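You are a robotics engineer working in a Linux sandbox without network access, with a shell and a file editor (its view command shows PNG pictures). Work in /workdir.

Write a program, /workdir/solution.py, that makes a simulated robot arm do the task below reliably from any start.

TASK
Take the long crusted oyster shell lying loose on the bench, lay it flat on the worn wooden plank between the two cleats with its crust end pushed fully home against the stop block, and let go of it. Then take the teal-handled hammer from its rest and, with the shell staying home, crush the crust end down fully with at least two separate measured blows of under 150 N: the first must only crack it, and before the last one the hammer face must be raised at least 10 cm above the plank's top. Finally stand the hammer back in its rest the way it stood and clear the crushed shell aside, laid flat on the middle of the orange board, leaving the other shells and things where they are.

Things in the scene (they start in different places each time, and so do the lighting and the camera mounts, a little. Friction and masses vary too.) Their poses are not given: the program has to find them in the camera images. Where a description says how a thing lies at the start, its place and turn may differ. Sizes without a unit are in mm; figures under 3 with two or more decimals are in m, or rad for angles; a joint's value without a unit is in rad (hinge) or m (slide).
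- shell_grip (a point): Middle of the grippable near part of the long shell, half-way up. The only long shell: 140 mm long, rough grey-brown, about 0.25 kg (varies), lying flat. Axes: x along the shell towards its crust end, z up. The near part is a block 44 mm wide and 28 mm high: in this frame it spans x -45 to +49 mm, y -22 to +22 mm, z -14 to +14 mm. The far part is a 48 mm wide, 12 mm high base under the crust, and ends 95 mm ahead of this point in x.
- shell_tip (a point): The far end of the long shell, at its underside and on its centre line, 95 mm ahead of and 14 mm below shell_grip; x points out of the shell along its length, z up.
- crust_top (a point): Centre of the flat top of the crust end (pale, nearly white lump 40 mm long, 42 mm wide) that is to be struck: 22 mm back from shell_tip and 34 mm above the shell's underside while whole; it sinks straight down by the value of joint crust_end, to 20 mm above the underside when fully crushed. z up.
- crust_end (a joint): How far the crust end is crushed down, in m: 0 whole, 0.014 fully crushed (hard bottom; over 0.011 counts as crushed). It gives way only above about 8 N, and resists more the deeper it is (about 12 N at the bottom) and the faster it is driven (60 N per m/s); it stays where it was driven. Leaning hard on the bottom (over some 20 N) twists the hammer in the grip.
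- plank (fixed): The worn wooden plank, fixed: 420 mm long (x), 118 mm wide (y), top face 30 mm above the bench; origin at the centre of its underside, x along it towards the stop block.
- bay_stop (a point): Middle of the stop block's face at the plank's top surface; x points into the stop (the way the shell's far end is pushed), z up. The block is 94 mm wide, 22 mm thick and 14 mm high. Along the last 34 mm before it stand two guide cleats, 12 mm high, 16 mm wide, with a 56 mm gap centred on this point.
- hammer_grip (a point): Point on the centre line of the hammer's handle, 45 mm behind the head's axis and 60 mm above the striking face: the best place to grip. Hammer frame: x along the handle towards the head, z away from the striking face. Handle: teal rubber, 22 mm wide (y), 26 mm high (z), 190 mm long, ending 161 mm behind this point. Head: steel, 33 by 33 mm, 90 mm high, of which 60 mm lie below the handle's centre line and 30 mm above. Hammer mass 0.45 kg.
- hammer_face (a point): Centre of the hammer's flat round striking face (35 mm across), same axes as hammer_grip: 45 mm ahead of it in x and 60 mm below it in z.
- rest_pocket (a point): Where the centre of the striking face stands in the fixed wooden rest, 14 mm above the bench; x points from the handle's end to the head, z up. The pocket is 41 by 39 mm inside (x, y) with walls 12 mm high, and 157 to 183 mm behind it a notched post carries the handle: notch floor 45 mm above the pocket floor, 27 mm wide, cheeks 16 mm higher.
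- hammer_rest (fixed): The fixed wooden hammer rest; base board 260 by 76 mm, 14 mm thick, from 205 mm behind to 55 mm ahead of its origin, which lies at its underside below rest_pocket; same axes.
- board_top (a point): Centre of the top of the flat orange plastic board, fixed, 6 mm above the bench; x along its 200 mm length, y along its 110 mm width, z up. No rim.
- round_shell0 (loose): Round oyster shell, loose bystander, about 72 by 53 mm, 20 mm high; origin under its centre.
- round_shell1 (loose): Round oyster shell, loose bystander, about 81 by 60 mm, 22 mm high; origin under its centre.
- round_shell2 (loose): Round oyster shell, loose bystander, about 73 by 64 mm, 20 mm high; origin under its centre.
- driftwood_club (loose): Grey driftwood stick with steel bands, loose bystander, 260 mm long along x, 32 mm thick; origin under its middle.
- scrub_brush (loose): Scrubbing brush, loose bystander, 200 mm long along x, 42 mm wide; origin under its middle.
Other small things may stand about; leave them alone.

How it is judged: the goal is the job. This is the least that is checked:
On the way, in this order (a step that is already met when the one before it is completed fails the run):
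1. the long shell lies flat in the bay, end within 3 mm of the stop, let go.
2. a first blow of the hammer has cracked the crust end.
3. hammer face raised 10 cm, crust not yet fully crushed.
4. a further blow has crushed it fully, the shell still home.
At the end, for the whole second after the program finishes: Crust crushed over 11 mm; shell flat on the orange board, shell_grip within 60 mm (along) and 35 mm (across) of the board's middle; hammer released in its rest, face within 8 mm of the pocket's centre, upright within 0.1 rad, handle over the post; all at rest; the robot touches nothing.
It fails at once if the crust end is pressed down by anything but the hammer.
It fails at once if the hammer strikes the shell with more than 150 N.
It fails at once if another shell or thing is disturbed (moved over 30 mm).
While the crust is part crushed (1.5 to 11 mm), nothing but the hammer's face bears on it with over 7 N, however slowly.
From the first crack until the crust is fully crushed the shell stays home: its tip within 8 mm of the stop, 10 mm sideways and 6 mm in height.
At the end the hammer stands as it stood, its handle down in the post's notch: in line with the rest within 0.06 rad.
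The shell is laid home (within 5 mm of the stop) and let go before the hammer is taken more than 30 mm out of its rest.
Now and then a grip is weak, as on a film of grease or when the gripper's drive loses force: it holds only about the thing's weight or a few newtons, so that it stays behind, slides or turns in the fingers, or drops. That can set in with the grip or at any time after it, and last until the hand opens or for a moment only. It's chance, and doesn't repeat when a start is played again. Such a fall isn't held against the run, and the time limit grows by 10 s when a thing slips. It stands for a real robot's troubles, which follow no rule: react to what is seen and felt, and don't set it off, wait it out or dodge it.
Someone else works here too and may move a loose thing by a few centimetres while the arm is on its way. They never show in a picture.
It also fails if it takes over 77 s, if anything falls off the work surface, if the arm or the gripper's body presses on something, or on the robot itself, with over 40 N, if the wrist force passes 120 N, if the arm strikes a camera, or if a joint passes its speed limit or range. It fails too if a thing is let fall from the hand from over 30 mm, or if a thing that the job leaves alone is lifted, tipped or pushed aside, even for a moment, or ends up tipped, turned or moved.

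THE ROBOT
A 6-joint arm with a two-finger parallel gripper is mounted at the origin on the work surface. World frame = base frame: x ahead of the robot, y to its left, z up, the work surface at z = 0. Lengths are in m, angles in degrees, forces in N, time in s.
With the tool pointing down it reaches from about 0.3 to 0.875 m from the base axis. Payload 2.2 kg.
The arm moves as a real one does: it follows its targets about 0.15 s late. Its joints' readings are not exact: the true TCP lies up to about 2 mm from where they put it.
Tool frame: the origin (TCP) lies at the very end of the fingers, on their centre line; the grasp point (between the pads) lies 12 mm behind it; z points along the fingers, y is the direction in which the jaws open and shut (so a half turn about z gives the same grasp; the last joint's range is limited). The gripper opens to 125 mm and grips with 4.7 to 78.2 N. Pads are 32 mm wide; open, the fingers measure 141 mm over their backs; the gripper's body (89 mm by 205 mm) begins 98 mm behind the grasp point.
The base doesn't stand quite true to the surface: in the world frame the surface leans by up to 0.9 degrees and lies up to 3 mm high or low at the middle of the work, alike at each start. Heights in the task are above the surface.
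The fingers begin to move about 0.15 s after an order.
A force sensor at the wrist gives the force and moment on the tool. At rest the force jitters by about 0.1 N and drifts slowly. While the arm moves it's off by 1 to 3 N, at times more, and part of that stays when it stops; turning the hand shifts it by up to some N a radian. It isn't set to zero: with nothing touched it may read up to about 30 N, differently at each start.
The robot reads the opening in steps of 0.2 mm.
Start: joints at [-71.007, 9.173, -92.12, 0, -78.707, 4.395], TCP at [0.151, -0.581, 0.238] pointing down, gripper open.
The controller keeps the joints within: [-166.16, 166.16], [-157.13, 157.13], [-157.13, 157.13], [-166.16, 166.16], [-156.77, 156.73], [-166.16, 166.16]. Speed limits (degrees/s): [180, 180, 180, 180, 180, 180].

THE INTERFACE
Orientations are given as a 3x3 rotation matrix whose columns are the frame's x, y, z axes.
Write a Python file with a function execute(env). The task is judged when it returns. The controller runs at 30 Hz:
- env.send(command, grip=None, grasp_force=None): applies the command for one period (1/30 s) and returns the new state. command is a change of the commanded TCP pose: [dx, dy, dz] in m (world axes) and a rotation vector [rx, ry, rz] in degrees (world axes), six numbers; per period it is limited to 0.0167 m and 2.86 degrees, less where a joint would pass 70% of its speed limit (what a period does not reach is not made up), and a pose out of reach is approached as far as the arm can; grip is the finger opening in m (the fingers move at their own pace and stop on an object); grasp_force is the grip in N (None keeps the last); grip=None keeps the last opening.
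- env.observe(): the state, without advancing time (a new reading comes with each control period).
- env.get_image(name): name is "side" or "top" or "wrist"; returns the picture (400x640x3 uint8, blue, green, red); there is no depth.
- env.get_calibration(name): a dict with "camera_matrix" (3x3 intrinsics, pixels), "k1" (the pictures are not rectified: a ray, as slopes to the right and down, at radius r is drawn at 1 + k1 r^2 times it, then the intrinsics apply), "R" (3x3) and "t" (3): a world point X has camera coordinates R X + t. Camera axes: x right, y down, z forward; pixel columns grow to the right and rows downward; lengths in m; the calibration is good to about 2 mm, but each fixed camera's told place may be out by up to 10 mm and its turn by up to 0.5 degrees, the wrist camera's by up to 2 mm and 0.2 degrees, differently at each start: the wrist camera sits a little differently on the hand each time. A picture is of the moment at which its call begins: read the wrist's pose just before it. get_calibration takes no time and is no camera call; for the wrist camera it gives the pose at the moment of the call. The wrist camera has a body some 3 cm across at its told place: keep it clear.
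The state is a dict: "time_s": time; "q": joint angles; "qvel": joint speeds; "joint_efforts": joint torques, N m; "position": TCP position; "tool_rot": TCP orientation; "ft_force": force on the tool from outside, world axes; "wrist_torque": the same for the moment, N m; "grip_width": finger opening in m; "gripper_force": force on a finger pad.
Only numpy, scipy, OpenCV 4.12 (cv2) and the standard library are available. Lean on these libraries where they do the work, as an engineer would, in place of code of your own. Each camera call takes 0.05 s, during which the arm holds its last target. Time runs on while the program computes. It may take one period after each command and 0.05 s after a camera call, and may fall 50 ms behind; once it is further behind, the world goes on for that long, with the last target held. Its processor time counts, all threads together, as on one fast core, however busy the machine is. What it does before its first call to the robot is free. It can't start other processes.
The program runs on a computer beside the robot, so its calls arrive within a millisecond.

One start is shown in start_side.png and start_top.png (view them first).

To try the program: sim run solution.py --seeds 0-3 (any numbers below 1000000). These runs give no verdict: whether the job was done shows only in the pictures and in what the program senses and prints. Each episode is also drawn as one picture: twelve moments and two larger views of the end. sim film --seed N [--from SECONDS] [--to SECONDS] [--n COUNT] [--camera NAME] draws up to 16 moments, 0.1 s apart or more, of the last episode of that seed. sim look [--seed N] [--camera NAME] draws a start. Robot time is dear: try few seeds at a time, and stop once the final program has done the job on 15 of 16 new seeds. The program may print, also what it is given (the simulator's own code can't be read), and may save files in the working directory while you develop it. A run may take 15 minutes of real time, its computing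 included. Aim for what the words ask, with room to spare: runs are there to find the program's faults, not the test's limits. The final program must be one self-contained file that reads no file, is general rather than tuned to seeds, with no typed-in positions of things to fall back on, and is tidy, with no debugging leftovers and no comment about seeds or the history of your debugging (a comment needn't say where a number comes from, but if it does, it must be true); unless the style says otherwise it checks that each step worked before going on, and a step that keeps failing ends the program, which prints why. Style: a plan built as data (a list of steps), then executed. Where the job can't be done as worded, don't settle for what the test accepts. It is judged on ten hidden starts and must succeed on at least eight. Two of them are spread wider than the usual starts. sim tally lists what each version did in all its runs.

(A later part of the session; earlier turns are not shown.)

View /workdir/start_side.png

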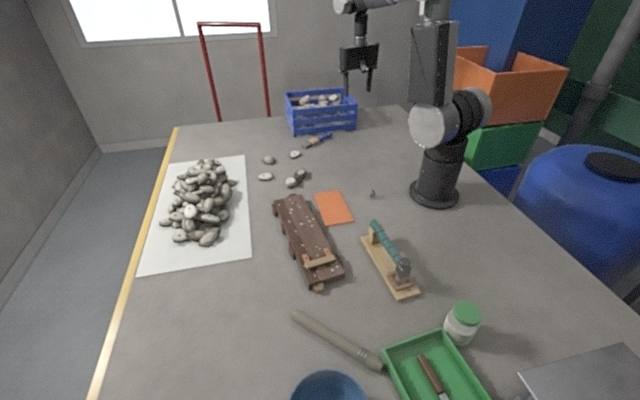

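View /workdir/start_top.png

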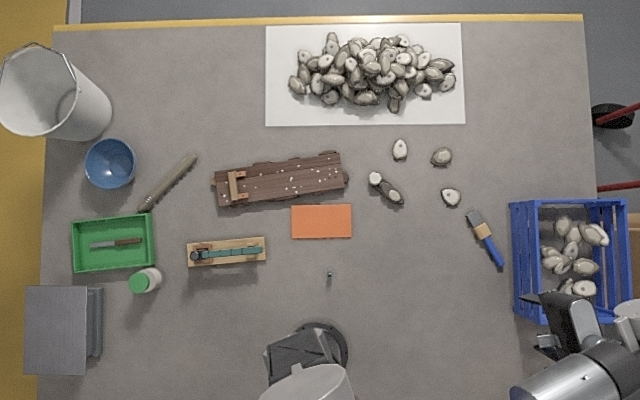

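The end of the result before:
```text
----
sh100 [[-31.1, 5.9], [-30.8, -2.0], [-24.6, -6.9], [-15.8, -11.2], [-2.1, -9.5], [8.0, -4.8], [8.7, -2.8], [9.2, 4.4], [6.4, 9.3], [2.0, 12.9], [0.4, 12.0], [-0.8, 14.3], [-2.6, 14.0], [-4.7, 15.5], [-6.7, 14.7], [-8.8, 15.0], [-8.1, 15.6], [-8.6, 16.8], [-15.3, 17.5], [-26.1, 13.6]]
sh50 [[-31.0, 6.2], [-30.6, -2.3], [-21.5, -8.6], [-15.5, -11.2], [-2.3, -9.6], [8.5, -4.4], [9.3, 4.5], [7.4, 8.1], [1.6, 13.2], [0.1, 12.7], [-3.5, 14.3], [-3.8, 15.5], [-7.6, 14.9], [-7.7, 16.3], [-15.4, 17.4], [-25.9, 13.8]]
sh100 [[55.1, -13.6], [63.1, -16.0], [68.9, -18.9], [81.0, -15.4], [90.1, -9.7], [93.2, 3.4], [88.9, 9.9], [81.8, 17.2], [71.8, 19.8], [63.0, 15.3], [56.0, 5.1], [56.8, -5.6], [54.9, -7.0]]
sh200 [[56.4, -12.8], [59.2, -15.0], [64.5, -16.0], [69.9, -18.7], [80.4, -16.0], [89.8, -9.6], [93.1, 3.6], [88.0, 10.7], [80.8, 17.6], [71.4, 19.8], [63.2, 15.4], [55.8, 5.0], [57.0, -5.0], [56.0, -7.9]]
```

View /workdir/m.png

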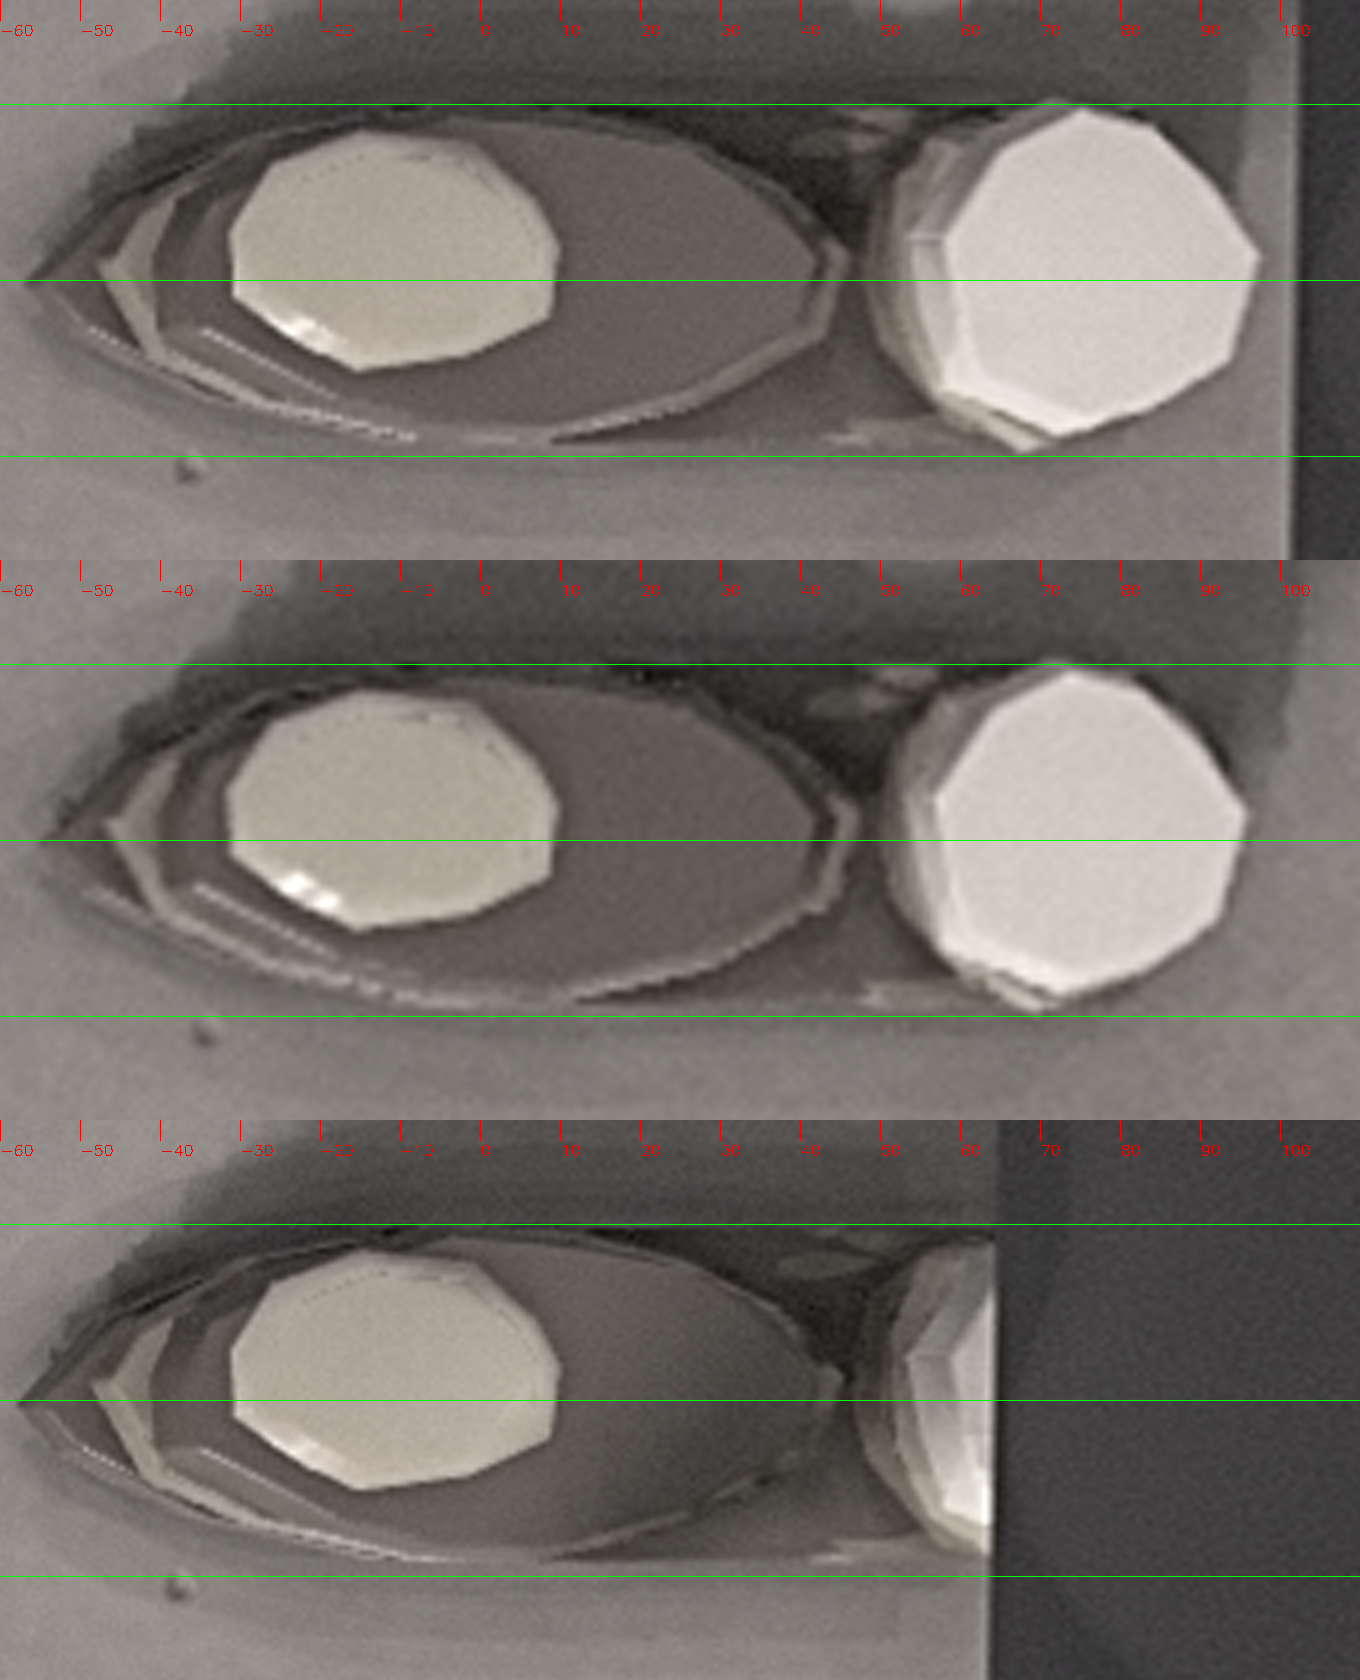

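```bash
cd /workdir; cat > part1.py <<'E'
"""Crush the crust end of the long oyster shell with the hammer, then tidy up.

The job is the list PLAN at the end of this file; execute() runs it.  Things are
found roughly by template matching and exactly by fitting their outlines to the
wrist camera's pictures.  Contacts are felt with the wrist force sensor.

Lengths are in m and angles in rad, except in the shape tables, which are in mm.
A pose is a 4x4 matrix.
"""
from collections import Counter, deque
from dataclasses import dataclass, field
from typing import Callable

import cv2
import numpy as np
from scipy.ndimage import convolve1d, gaussian_filter1d, map_coordinates
from scipy.optimize import least_squares
from scipy.spatial.transform import Rotation

cv2.setNumThreads(1)

MM = 1e-3
DEG = np.pi / 180
RATE = 30


class StepFailed(Exception):
    """A step did not work; the message says why."""


# ------------------------------------------------------------------ geometry

def pose(x=0.0, y=0.0, z=0.0, yaw=0.0, pitch=0.0, roll=0.0):
    T = np.eye(4)
    T[:3, :3] = Rotation.from_euler("ZYX", [yaw, pitch, roll]).as_matrix()
    T[:3, 3] = x, y, z
    return T


def angles(T):
    """Yaw, pitch and roll of a pose."""
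    return Rotation.from_matrix(T[:3, :3]).as_euler("ZYX")


def apply(T, points):
    return np.asarray(points) @ T[:3, :3].T + T[:3, 3]


def relative(frame, T):
    return np.linalg.inv(frame) @ T


def level(T):
    return pose(*T[:3, 3], angles(T)[0])


def raised(T, height):
    return pose(z=height) @ T


def wrap(angle):
    return (angle + np.pi) % (2 * np.pi) - np.pi


# -------------------------------------------------------------------- shapes

# Weights on blue, green and red that make a part brighter than what is round it.
GREY = (0.33, 0.34, 0.33)
WARM = (-1.0, 0.0, 1.0)
WOOD = (-0.5, 0.75, 0.75)
TEAL = (0.0, 1.0, -1.0)
STEEL = (0.0, 0.0, -1.0)


def box(x0, x1, y0, y1):
    return [(x0, y0), (x1, y0), (x1, y1), (x0, y1)]


def outline(corners, z, colour, sides=None, spacing=2.0):
    """Sample an anticlockwise polygon: rows of point, outward normal and colour."""
    corners = np.array(corners, float)
    rows = []
    for i in range(len(corners)) if sides is None else sides:
        start, along = corners[i], corners[(i + 1) % len(corners)] - corners[i]
        length = np.linalg.norm(along)
        normal = along[1] / length, -along[0] / length, 0
        for s in np.linspace(1.5, length - 1.5, max(2, int(length / spacing))):
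            rows.append([*np.r_[start + along * s / length, z] * MM, *normal, *colour])
    return np.array(rows)


@dataclass
class Shape:
    """How a thing looks from above, in its own frame."""
    name: str
    colour: tuple       # channel that the template is matched in
    height: float       # height of the template's plane, mm
    margin: float       # background included round the template, mm
    patches: list       # (polygon, brightness over the background), painted in order
    edges: list = field(default_factory=list)


CRUST_TOP = [(56.5, 4.8), (57.5, -13), (69.7, -18.8), (80.7, -15.6), (90, -9.7),
             (93.2, 3.5), (81.3, 17.4), (71.6, 19.9), (63.1, 15.3)]
SHELL_SPOT = [(-31.2, 5.3), (-30.8, -2.1), (-15.3, -11.2), (-1.5, -9.6), (9, -4.3),
              (9.9, 4), (6.2, 11.2), (-0.8, 17.4), (-14.8, 18.7), (-26, 14.2)]
SHELL_BODY = [(-52, 0), (-35, -14), (-5, -21), (70, -21), (70, 21), (-5, 21), (-35, 15)]
STOP, CLEATS = box(0, 22, -47, 47), [box(-34, 0, 28, 44), box(-34, 0, -44, -28)]
HANDLE, HEAD = box(-161, 28.5, -11, 11), box(28.5, 61.5, -16.5, 16.5)
REST_BASE = box(-205, 55, -38, 38)

# Frames: shell_grip, bay_stop, hammer_grip, rest_pocket and board_top.
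SHELL = Shape("long shell", GREY, 16, 6,
              [(SHELL_BODY, -50), (SHELL_SPOT, 25), (CRUST_TOP, 70)],
              [outline(SHELL_SPOT, 14, GREY), outline(CRUST_TOP, 20, GREY)])
PLANK = Shape("plank", WARM, 0, 15,
              [(box(-365, 55, -59, 59), 25), (STOP, 55), (CLEATS[0], 65), (CLEATS[1], 65)])
BAY = Shape("bay", WOOD, 13, 10, [(STOP, 50), (CLEATS[0], 50), (CLEATS[1], 50)],
            [outline(STOP, 14, WOOD, (0, 1, 2)), outline(box(0, 22, -26, 26), 14, WOOD, (3,)),
             *(outline(cleat, 12, WOOD, (0, 2, 3), 1.5) for cleat in CLEATS)])
HAMMER = Shape("hammer", TEAL, 13, 10, [(HANDLE, 60), (HEAD, 15)],
               [outline(HANDLE, 11, TEAL, (0, 2), 3), outline(HANDLE, 11, TEAL, (3,), 1.5),
                outline(HEAD, 24, STEEL, (0, 1, 2), 1.5), outline(HANDLE, 13, TEAL, (1,), 1.5)])
REST = Shape("hammer rest", WARM, 0, 10, [(REST_BASE, 60)],
             [outline(REST_BASE, 0, WARM, (0, 2), 5), outline(REST_BASE, 0, WARM, (1,))])
BOARD = Shape("orange board", WARM, 0, 20, [(box(-100, 100, -55, 55), 120)])


# -------------------------------------------------------------------- vision

@dataclass
class Fit:
    pose: np.ndarray
    support: float      # share of the visible outline that lies on an edge in the picture


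class View:
    """One picture with its calibration."""
    WRIST_ROWS = 318    # the gripper's body fills the wrist picture below this row

    def __init__(self, name, calibration, image):
        self.K, self.k1 = np.array(calibration["camera_matrix"]), calibration["k1"]
        self.R, self.t = np.array(calibration["R"]), np.array(calibration["t"])
        self.image = image[:self.WRIST_ROWS if name == "wrist" else None].astype(np.float32)

    def project(self, points):
        camera = points @ self.R.T + self.t
        slope = np.clip(camera[..., :2] / np.maximum(camera[..., 2:], MM), -1.1, 1.1)
        slope = slope * (1 + self.k1 * (slope ** 2).sum(-1, keepdims=True))
        return slope * self.K.diagonal()[:2] + self.K[:2, 2]

    def inside(self, pixels):
        return ((pixels >= 1) & (pixels <= np.array(self.image.shape[1::-1]) - 2)).all(-1)

    def search(self, shape, centre, reach, yaws, cell):
        """Best match of a level shape within `reach` (x, y) of `centre`: pose and score."""
        polygons = [np.array(polygon) * MM / cell for polygon, _ in shape.patches]
        middle = (np.vstack(polygons).min(0) + np.vstack(polygons).max(0)) / 2
        border = shape.margin * MM / cell
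        radius = int(np.linalg.norm(np.vstack(polygons) - middle, axis=1).max() + border) + 1
        fine, size = 4, 2 * radius + 1
        paint = np.zeros((size * fine, size * fine), np.float32)
        cover = np.zeros_like(paint)
        for polygon, (_, brightness) in zip(polygons, shape.patches):
            corners = np.int32(np.round((polygon - middle + radius + 0.5) * fine - 0.5))
            cv2.fillPoly(paint, [corners], brightness)
            cv2.fillPoly(cover, [corners], 1)
            cv2.polylines(cover, [corners], True, 1, int(2 * border * fine))
        paint, cover = (cv2.resize(a, (size, size), interpolation=cv2.INTER_AREA)
                        for a in (paint, cover))

        half = np.int32(np.broadcast_to(reach, 2) / cell + np.linalg.norm(middle)) + radius
        xs, ys = (centre[i] + cell * np.arange(-half[i], half[i] + 1) for i in (0, 1))
        plane = np.stack(np.broadcast_arrays(xs, ys[:, None], centre[2] + shape.height * MM), -1)
        pixels = self.project(plane).astype(np.float32)
        channel = cv2.GaussianBlur(self.image @ np.float32(shape.colour), (0, 0), 0.8)
        plan = cv2.remap(channel, pixels, None, cv2.INTER_LINEAR,
                         borderValue=float(np.median(channel[::4, ::4])))
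        plan -= plan.mean()
        squares = plan ** 2

        best = -1.0, None
        for yaw in yaws:
            turn = cv2.getRotationMatrix2D((radius, radius), -yaw / DEG, 1)
            template, weight = (cv2.warpAffine(a, turn, (size, size)) for a in (paint, cover))
            area = weight.sum()
            template -= (template * weight).sum() / area
            match, total, energy = (cv2.matchTemplate(a, kernel, cv2.TM_CCORR) for a, kernel in
                                    ((plan, template * weight), (plan, weight), (squares, weight)))
            wanted = (template ** 2 * weight).sum()
            # The added share of the template's contrast keeps faint patterns from scoring.
            score = match / np.sqrt((np.maximum(energy - total ** 2 / area, 0) + 0.1 * wanted) * wanted)
            _, peak, _, (column, row) = cv2.minMaxLoc(score)
            if peak > best[0]:
                best = peak, (pose(xs[column + radius], ys[row + radius], centre[2], yaw)
                              @ pose(*-middle * cell))
        return best[1], best[0]

    def find_edges(self, edges, T, reach):
        """Look `reach` pixels either side of an outline for the edges it stands for."""
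        points = apply(T, edges[:, :3])
        pixels = self.project(points)
        along = np.cross((0, 0, 1), edges[:, 3:6]) @ T[:3, :3].T
        tangent = self.project(points + along * MM) - pixels
        normal = tangent[:, ::-1] * (-1, 1) / (np.linalg.norm(tangent, axis=1, keepdims=True) + 1e-9)
        steps = np.arange(-reach - 2, reach + 2.1, 0.5)
        probes = (pixels[:, None] + steps[:, None] * normal[:, None]).astype(np.float32)
        colours = cv2.remap(self.image, probes, None, cv2.INTER_LINEAR, borderMode=cv2.BORDER_REPLICATE)
        profile = np.einsum("nkc,nc->nk", colours, edges[:, 6:])
        fall = -2 * gaussian_filter1d(profile, 1.5, axis=1, order=1, mode="nearest")
        peak = 3 + np.argmax((fall * np.exp(-0.5 * (steps / reach) ** 2))[:, 3:-3], axis=1)
        before, top, after = (fall[np.arange(len(peak)), peak + i] for i in (-1, 0, 1))
        shift = np.clip((after - before) / (2 * np.maximum(2 * top - before - after, 1e-6)), -1, 1)
        offset = steps[peak] + shift / 2
        visible = self.inside(pixels + 2 * normal) & self.inside(pixels - 2 * normal)
        return pixels + offset[:, None] * normal, normal, offset, visible, visible & (top > 3)

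    def fit(self, shape, guess, spread, reaches=(8, 4, 2)):
        """Fit a shape's outline.  `spread` is how far x, y, z, yaw, pitch, roll may be off."""
        edges = np.vstack(shape.edges)
        change = np.zeros(6)
        for reach in reaches:
            target, normal, _, _, found = self.find_edges(edges, guess @ pose(*change), reach)

            def misfit(scaled):
                pixels = self.project(apply(guess @ pose(*scaled * spread), edges[found, :3]))
                error = ((pixels - target[found]) * normal[found]).sum(1) / (reach / 4)
                return np.r_[np.sign(error) * np.sqrt(np.log1p(error ** 2)), scaled]

            change = least_squares(misfit, change / spread, method="lm", xtol=1e-3, ftol=1e-3).x * spread
        T = guess @ pose(*change)
        _, _, offset, visible, found = self.find_edges(edges, T, 3)
        return Fit(T, np.sum(found & (np.abs(offset) < 1)) / max(visible.sum(), len(edges) / 4))
E
cat > dv.py <<'E'
import cv2,numpy as np
np.set_printoptions(suppress=True,precision=1,linewidth=200)
def show(S,v,fits,txt=''):
    im=cv2.resize(v.image.astype('u1'),None,fx=2,fy=2,interpolation=cv2.INTER_CUBIC)
    for sh,T in fits:
        P=np.vstack(sh.edges)[:,:3] if sh.edges else np.vstack([S.outline(p,sh.height,(0,0,0),None,8)[:,:3] for p,_ in sh.patches])
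        for u in v.project(S.apply(T,P)):cv2.circle(im,tuple(np.int32((u*2+.5)*8)),6,(0,0,255),-1,cv2.LINE_AA,3)
    cv2.putText(im,txt,(440,20),0,.6,(0,255,255),2)
    return im
def P(S,T):return np.r_[T[:3,3]*1e3,S.angles(T)/S.DEG]
def grid(ims,n,f='m.png'):
    ims=ims+[ims[0]*0]*(-len(ims)%n);cv2.imwrite(f,np.vstack([np.hstack(ims[i:i+n]) for i in range(0,len(ims),n)]))
E
cat > t1.py <<'E'
import part1 as S,pickle,time,glob
from part1 import *
from dv import *
L,I=pickle.load(open('d/p1.pk','rb'));ims=[]
sp=np.array([10*MM]*3+[5*DEG,1*DEG,1*DEG])
for k,sh,c,y in(('sh200',SHELL,(.47,-.43,.014),np.arange(0,360,8)),('sh100',SHELL,(.47,-.43,.014),np.arange(0,360,8)),('sh50',SHELL,(.47,-.43,.014),[140]),('bay200',BAY,(.66,.21,.03),[80,83,86]),('bay120',BAY,(.66,.21,.03),[83]),('h220',HAMMER,(.52,.39,.074),[95,98]),('h130',HAMMER,(.52,.39,.074),[97]),('h220',REST,(.52,.44,.014),[98]),('h130',REST,(.52,.44,.014),[98])):
    v=View('wrist',*I[k][:2]);t=time.process_time();T,s=v.search(sh,c,.04,np.array(y)*DEG,.002);t1=time.process_time();f=v.fit(sh,T,sp)
    print(k,sh.name,P(S,T),round(s,2),P(S,f.pose),round(f.support,2),round(t1-t,3),round(time.process_time()-t1,3));ims.append(show(S,v,[(sh,f.pose)])[:,400:900])
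grid(ims,4)
c=pickle.load(open(glob.glob('d/p0*')[0],'rb'))['top'][0];ims=[]
for f in [f'pics/look_{i}.png' for i in range(1,9)]:
    v=View('top',c,cv2.imread(f));F=[];o=[]
    for sh,z,cell,st in((PLANK,.03,.008,5),(HAMMER,.074,.006,6),(BOARD,.006,.01,10),(SHELL,.014,.005,12)):
        t=time.process_time();T,s=v.search(sh,(.52,0,z),(.2,.5),np.arange(0,360,st)*DEG,cell);F.append((sh,T));o.append((round(s,2),round(time.process_time()-t,2)))
    print(o);ims.append(show(S,v,F)[200:560,250:1050])
grid(ims,2,'m2.png')
E
python3 t1.py
```

View /workdir/m.png

View /workdir/m2.png

```text
sh200 long shell [ 476.7 -440.1   14.   144.     0.     0. ] 0.78 [ 475.8 -440.2   11.5  143.3   -2.    -0.1] 0.93 0.153 0.02
sh100 long shell [ 478.7 -442.1   14.   144.     0.     0. ] 0.76 [ 475.7 -440.1    9.7  143.4   -2.    -0.1] 0.86 0.141 0.024
sh50 long shell [ 477.8 -443.2   14.   140.     0.     0. ] 0.61 [ 476.  -440.1    9.5  142.6   -0.4   -0.2] 1.0 0.008 0.023
bay200 bay [670.7 196.   30.   83.    0.    0. ] 0.85 [669.7 196.7  30.4  81.7  -0.4   0.5] 0.98 0.01 0.022
bay120 bay [670.7 196.   30.   83.    0.    0. ] 0.84 [669.9 196.9  30.9  81.8  -0.1   0.8] 0.9 0.005 0.024
h220 hammer [523.1 401.3  74.   98.    0.    0. ] 0.9 [522.4 399.7  65.4  98.    1.8   3.9] 0.96 0.022 0.025
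h130 hammer [521.9 417.4  74.   97.    0.    0. ] 0.74 [519.9 418.7  63.3  97.9   1.2   3.1] 0.74 0.016 0.03
h220 hammer rest [473.6 400.3  14.   98.    0.    0. ] 0.46 [471.9 400.   14.   98.2  -0.   -0. ] 0.32 0.031 0.023
h130 hammer rest [563.6 470.3  14.   98.    0.    0. ] 0.39 [564.7 470.4  14.   98.    0.    0. ] 0.22 0.025 0.022
[(0.82, 0.09), (0.87, 0.05), (0.89, 0.02), (0.83, 0.03)]
[(0.79, 0.09), (0.82, 0.05), (0.87, 0.02), (0.74, 0.03)]
[(0.8, 0.09), (0.8, 0.06), (0.87, 0.03), (0.72, 0.04)]
[(0.75, 0.12), (0.82, 0.07), (0.88, 0.03), (0.78, 0.04)]
[(0.78, 0.1), (0.88, 0.06), (0.88, 0.03), (0.74, 0.04)]
[(0.79, 0.12), (0.82, 0.06), (0.89, 0.03), (0.79, 0.03)]
[(0.75, 0.1), (0.79, 0.06), (0.84, 0.03), (0.83, 0.04)]
[(0.78, 0.12), (0.83, 0.07), (0.88, 0.03), (0.76, 0.04)]
```

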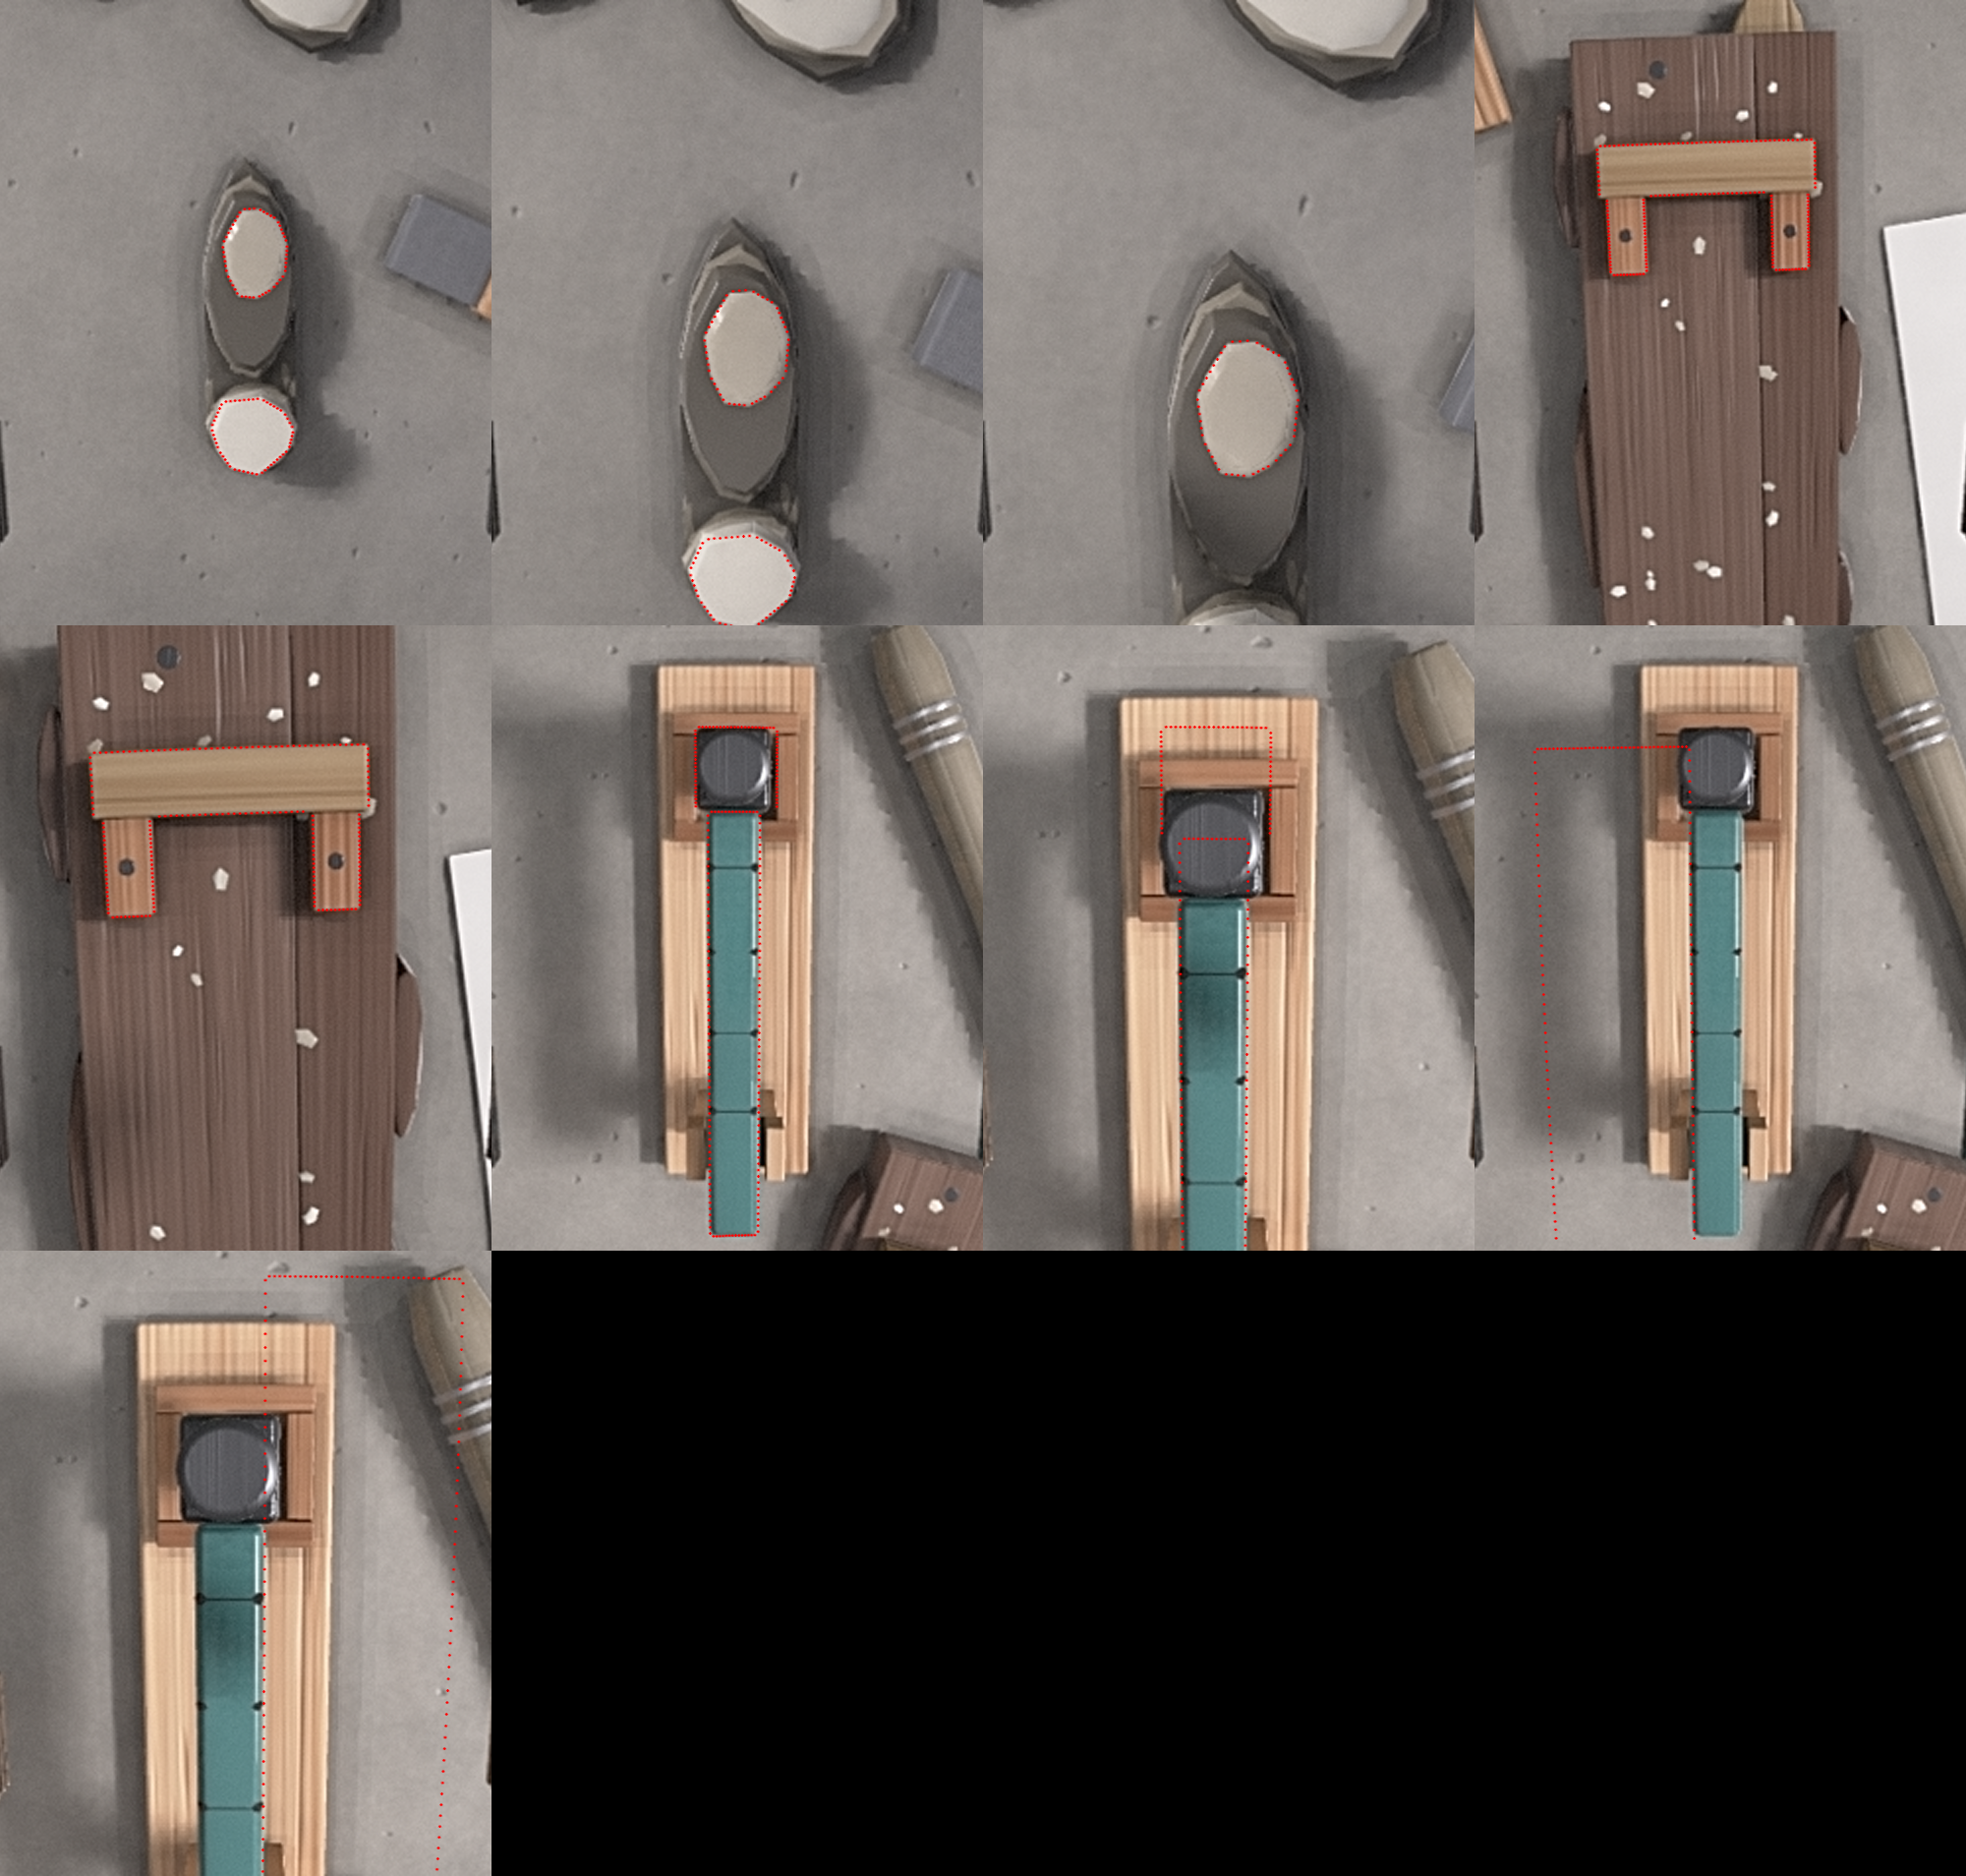

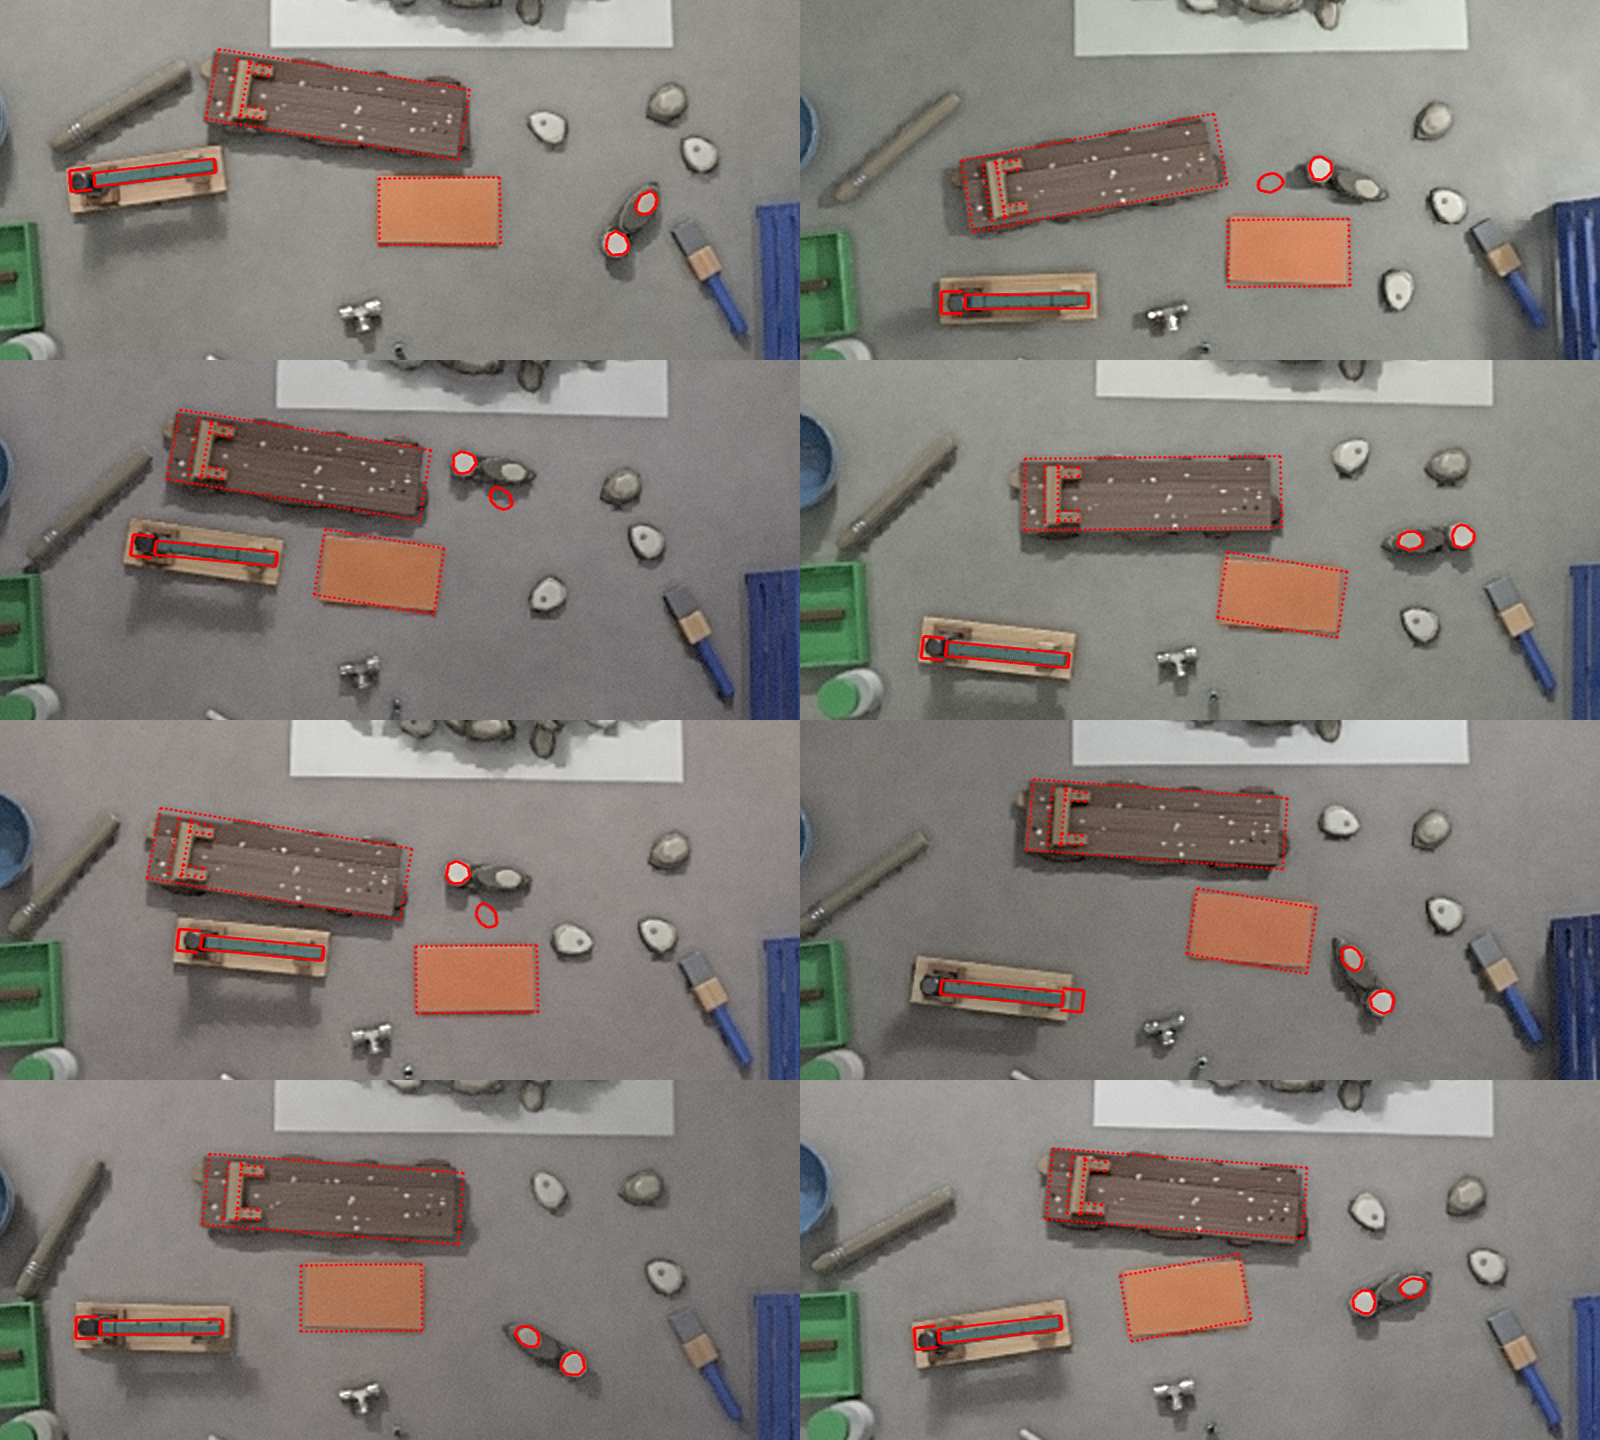

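```bash
cd /workdir; python3 - <<'E'
s=open('part1.py').read()
a=s.index('@dataclass\nclass Shape');b=s.index('CRUST_TOP = ')
s=s[:a]+'''@dataclass
class Part:
    """A template: polygons painted in order, each with its brightness over the background."""
    colour: tuple
    margin: float       # how much background is included round the polygons
    patches: list


@dataclass
class Shape:
    """How a thing looks from above, in its own frame."""
    name: str
    height: float       # of the plane in which the parts are matched
    parts: list
    edges: list = field(default_factory=list)


'''+s[b:]
a=s.index('SHELL_BODY = ');b=s.index('STOP, CLEATS')
s=s[:a]+'SHELL_BODY = [(-45, 0), (-33, -14), (-5, -21), (25, -16), (43, 0), (25, 17), (-5, 21), (-33, 16)]\n'+s[b:]
a=s.index('SHELL = Shape');b=s.index('\n\n# -------------------------------------------------------------------- vision')
s=s[:a]+'''SHELL = Shape("long shell", 15,
              [Part(GREY, 0, [(SHELL_BODY, -40), (SHELL_SPOT, 25)]), Part(GREY, 8, [(CRUST_TOP, 90)])],
              [outline(SHELL_SPOT, 14, GREY), outline(CRUST_TOP, 20, GREY)])
CRUST = Shape("crust", 20, SHELL.parts[1:], SHELL.edges[1:])
PLANK = Shape("plank", 0, [Part(WARM, 15, [(box(-355, 65, -59, 59), 25), (STOP, 55),
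                                           (CLEATS[0], 65), (CLEATS[1], 65)])])
BAY = Shape("bay", 13, [Part(WOOD, 10, [(STOP, 50), (CLEATS[0], 50), (CLEATS[1], 50)])],
            [outline(STOP, 14, WOOD, (0, 1, 2)), outline(box(0, 22, -26, 26), 14, WOOD, (3,)),
             *(outline(cleat, 12, WOOD, (0, 2, 3), 1.5) for cleat in CLEATS)])
HAMMER = Shape("hammer", 18, [Part(TEAL, 10, [(HANDLE, 60)]), Part(STEEL, 14, [(HANDLE[1:3] + [(20, 11), (20, -11)], 50), (HEAD, 70)])],
               [outline(HANDLE, 11, TEAL, (0, 2), 3), outline(HANDLE, 11, TEAL, (3,), 1.5),
                outline(HEAD, 24, STEEL, (0, 1, 2), 1.5), outline(HANDLE, 13, TEAL, (1,), 1.5)])
REST = Shape("hammer rest", 0, [],
             [outline(REST_BASE, 0, RED, (0, 2), 5), outline(REST_BASE, 0, RED, (1,))])
BOARD = Shape("orange board", 0, [Part(WARM, 20, [(BOARD_TOP, 120)])], [outline(BOARD_TOP, 0, RED, None, 6)])
'''+s[b:]
s=s.replace("REST_BASE = box(-205, 55, -38, 38)","REST_BASE, BOARD_TOP = box(-205, 55, -38, 38), box(-100, 100, -55, 55)")
s=s.replace("TEAL = (0.0","RED = (0.0, 0.0, 1.0)\nTEAL = (0.0")
a=s.index('    def search(');b=s.index('    def find_edges')
s=s[:a]+'''    def search(self, shape, centre, reach, yaws, cell):
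        """Best match of a level shape within `reach` (x, y) of `centre`: pose and score.

        The picture is redrawn as a plan with pixels of size `cell`.  The score is
        the worst of the parts' normalised correlations with it.
        """
        corners = np.vstack([polygon for part in shape.parts for polygon, _ in part.patches])
        middle = (corners.min(0) + corners.max(0)) / 2
        scale = MM / cell
        extent = np.linalg.norm(corners - middle, axis=1).max() + max(p.margin for p in shape.parts)
        radius = int(extent * scale) + 1
        half = np.int32(np.broadcast_to(reach, 2) / cell + np.linalg.norm(middle) * scale) + radius
        xs, ys = (centre[i] + cell * np.arange(-half[i], half[i] + 1) for i in (0, 1))
        plane = np.stack(np.broadcast_arrays(xs, ys[:, None], centre[2] + shape.height * MM), -1)
        pixels = self.project(plane).astype(np.float32)

        layers = []
        for part in shape.parts:
            channel = cv2.GaussianBlur(self.image @ np.float32(part.colour), (0, 0), 0.7)
            channel -= np.median(channel[::4, ::4])
            layers.append((cv2.remap(channel, pixels, None, cv2.INTER_LINEAR),
                           *draw_part(part, middle, scale, radius)))

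        best = None, -np.inf
        for yaw in yaws:
            score = np.min([correlate(*layer, yaw) for layer in layers], axis=0)
            _, peak, _, (column, row) = cv2.minMaxLoc(score)
            if peak > best[1]:
                spot = pose(xs[column + radius], ys[row + radius], centre[2], yaw)
                best = spot @ pose(*-middle * MM), peak
        return best

'''+s[b:]
s=s.replace('''@dataclass
class Fit:''','''def draw_part(part, middle, scale, radius, fine=4):
    """A part's template and the weight of each of its pixels."""
    size = 2 * radius + 1
    paint, cover = np.zeros((2, size * fine, size * fine), np.float32)
    for polygon, brightness in part.patches:
        corners = np.int32(np.round(((polygon - middle) * scale + radius + 0.5) * fine - 0.5))
        cv2.fillPoly(paint, [corners], brightness)
        cv2.fillPoly(cover, [corners], 1)
        cv2.polylines(cover, [corners], True, 1, max(1, int(2 * part.margin * scale * fine)))
    return [cv2.resize(a, (size, size), interpolation=cv2.INTER_AREA) for a in (paint * cover, cover)]


def correlate(plan, paint, cover, yaw):
    """Weighted normalised correlation with a turned template; faint patterns score low."""
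    turn = cv2.getRotationMatrix2D((len(paint) // 2,) * 2, -yaw / DEG, 1)
    template, weight = (cv2.warpAffine(a, turn, paint.shape) for a in (paint, cover))
    template = template / np.maximum(weight, 1e-3) - template.sum() / weight.sum()
    match, total, energy = (cv2.matchTemplate(a, kernel, cv2.TM_CCORR) for a, kernel in
                            ((plan, template * weight), (plan, weight), (plan ** 2, weight)))
    contrast = np.maximum(energy - total ** 2 / weight.sum(), 0)
    wanted = (template ** 2 * weight).sum()
    return match / np.sqrt((contrast + 0.1 * wanted) * wanted)


@dataclass
class Fit:''')
s=s.replace("return np.r_[np.sign(error) * np.sqrt(np.log1p(error ** 2)), scaled]","return np.r_[0.3 * np.sign(error) * np.sqrt(np.log1p(error ** 2)), scaled]")
open('part1.py','w').write(s)
s=open('dv.py').read()
s=s.replace("for p,_ in sh.patches","for q in sh.parts for p,_ in q.patches");open('dv.py','w').write(s)
s=open('t1.py').read()
s=s.replace("T,s=v.search(sh,c,.04,np.array(y)*DEG,.002);","T,s=v.search(sh,c,.04,np.array(y)*DEG,.003) if sh.parts else (pose(.516,.444,.014,98*DEG),0);").replace("(SHELL,.014,.005,12)","(SHELL,.014,.004,10)")
open('t1.py','w').write(s)
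E
python3 t1.py
```

View /workdir/m2.png

```text
sh200 long shell [ 477.5 -441.2   14.   144.     0.     0. ] 0.84 [ 476.3 -440.5   13.4  143.4   -0.2   -0. ] 0.93 0.219 0.024
sh100 long shell [ 477.5 -441.2   14.   144.     0.     0. ] 0.83 [ 476.3 -440.5   11.7  143.4   -0.3   -0. ] 0.85 0.22 0.026
sh50 long shell [ 533.5 -490.5   14.   140.     0.     0. ] 0.37 [ 534.7 -492.    18.   137.9   -0.     0. ] 0.11 0.011 0.031
bay200 bay [669.7 198.   30.   83.    0.    0. ] 0.83 [669.7 196.6  30.4  81.7  -0.1   0.1] 0.98 0.008 0.026
bay120 bay [669.7 198.   30.   83.    0.    0. ] 0.83 [670.  196.8  30.9  81.8  -0.    0.2] 0.9 0.005 0.028
h220 hammer [525.1 400.3  74.   98.    0.    0. ] 0.67 [523.3 399.8  68.6  97.8   0.3   0.6] 0.91 0.024 0.027
h130 hammer [522.9 400.4  74.   97.    0.    0. ] 0.62 [522.9 400.7  69.   97.8   0.    0.6] 0.84 0.016 0.026
h220 hammer rest [516. 444.  14.  98.   0.   0.] 0 [518.6 446.1  10.7  98.1  -0.2   0.1] 1.0 0.0 0.026
h130 hammer rest [516. 444.  14.  98.   0.   0.] 0 [518.6 446.6  10.8  98.1  -0.1   0.1] 0.97 0.0 0.03
[(0.84, 0.11), (0.65, 0.1), (0.89, 0.03), (0.81, 0.18)]
[(0.81, 0.14), (0.58, 0.13), (0.88, 0.04), (0.79, 0.25)]
[(0.82, 0.13), (0.67, 0.14), (0.87, 0.05), (0.78, 0.24)]
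[(0.78, 0.14), (0.59, 0.15), (0.88, 0.04), (0.79, 0.24)]
[(0.82, 0.14), (0.65, 0.13), (0.88, 0.04), (0.73, 0.2)]
[(0.81, 0.14), (0.56, 0.13), (0.89, 0.04), (0.83, 0.21)]
[(0.76, 0.12), (0.58, 0.11), (0.84, 0.03), (0.85, 0.18)]
[(0.81, 0.11), (0.66, 0.11), (0.88, 0.03), (0.85, 0.18)]
```

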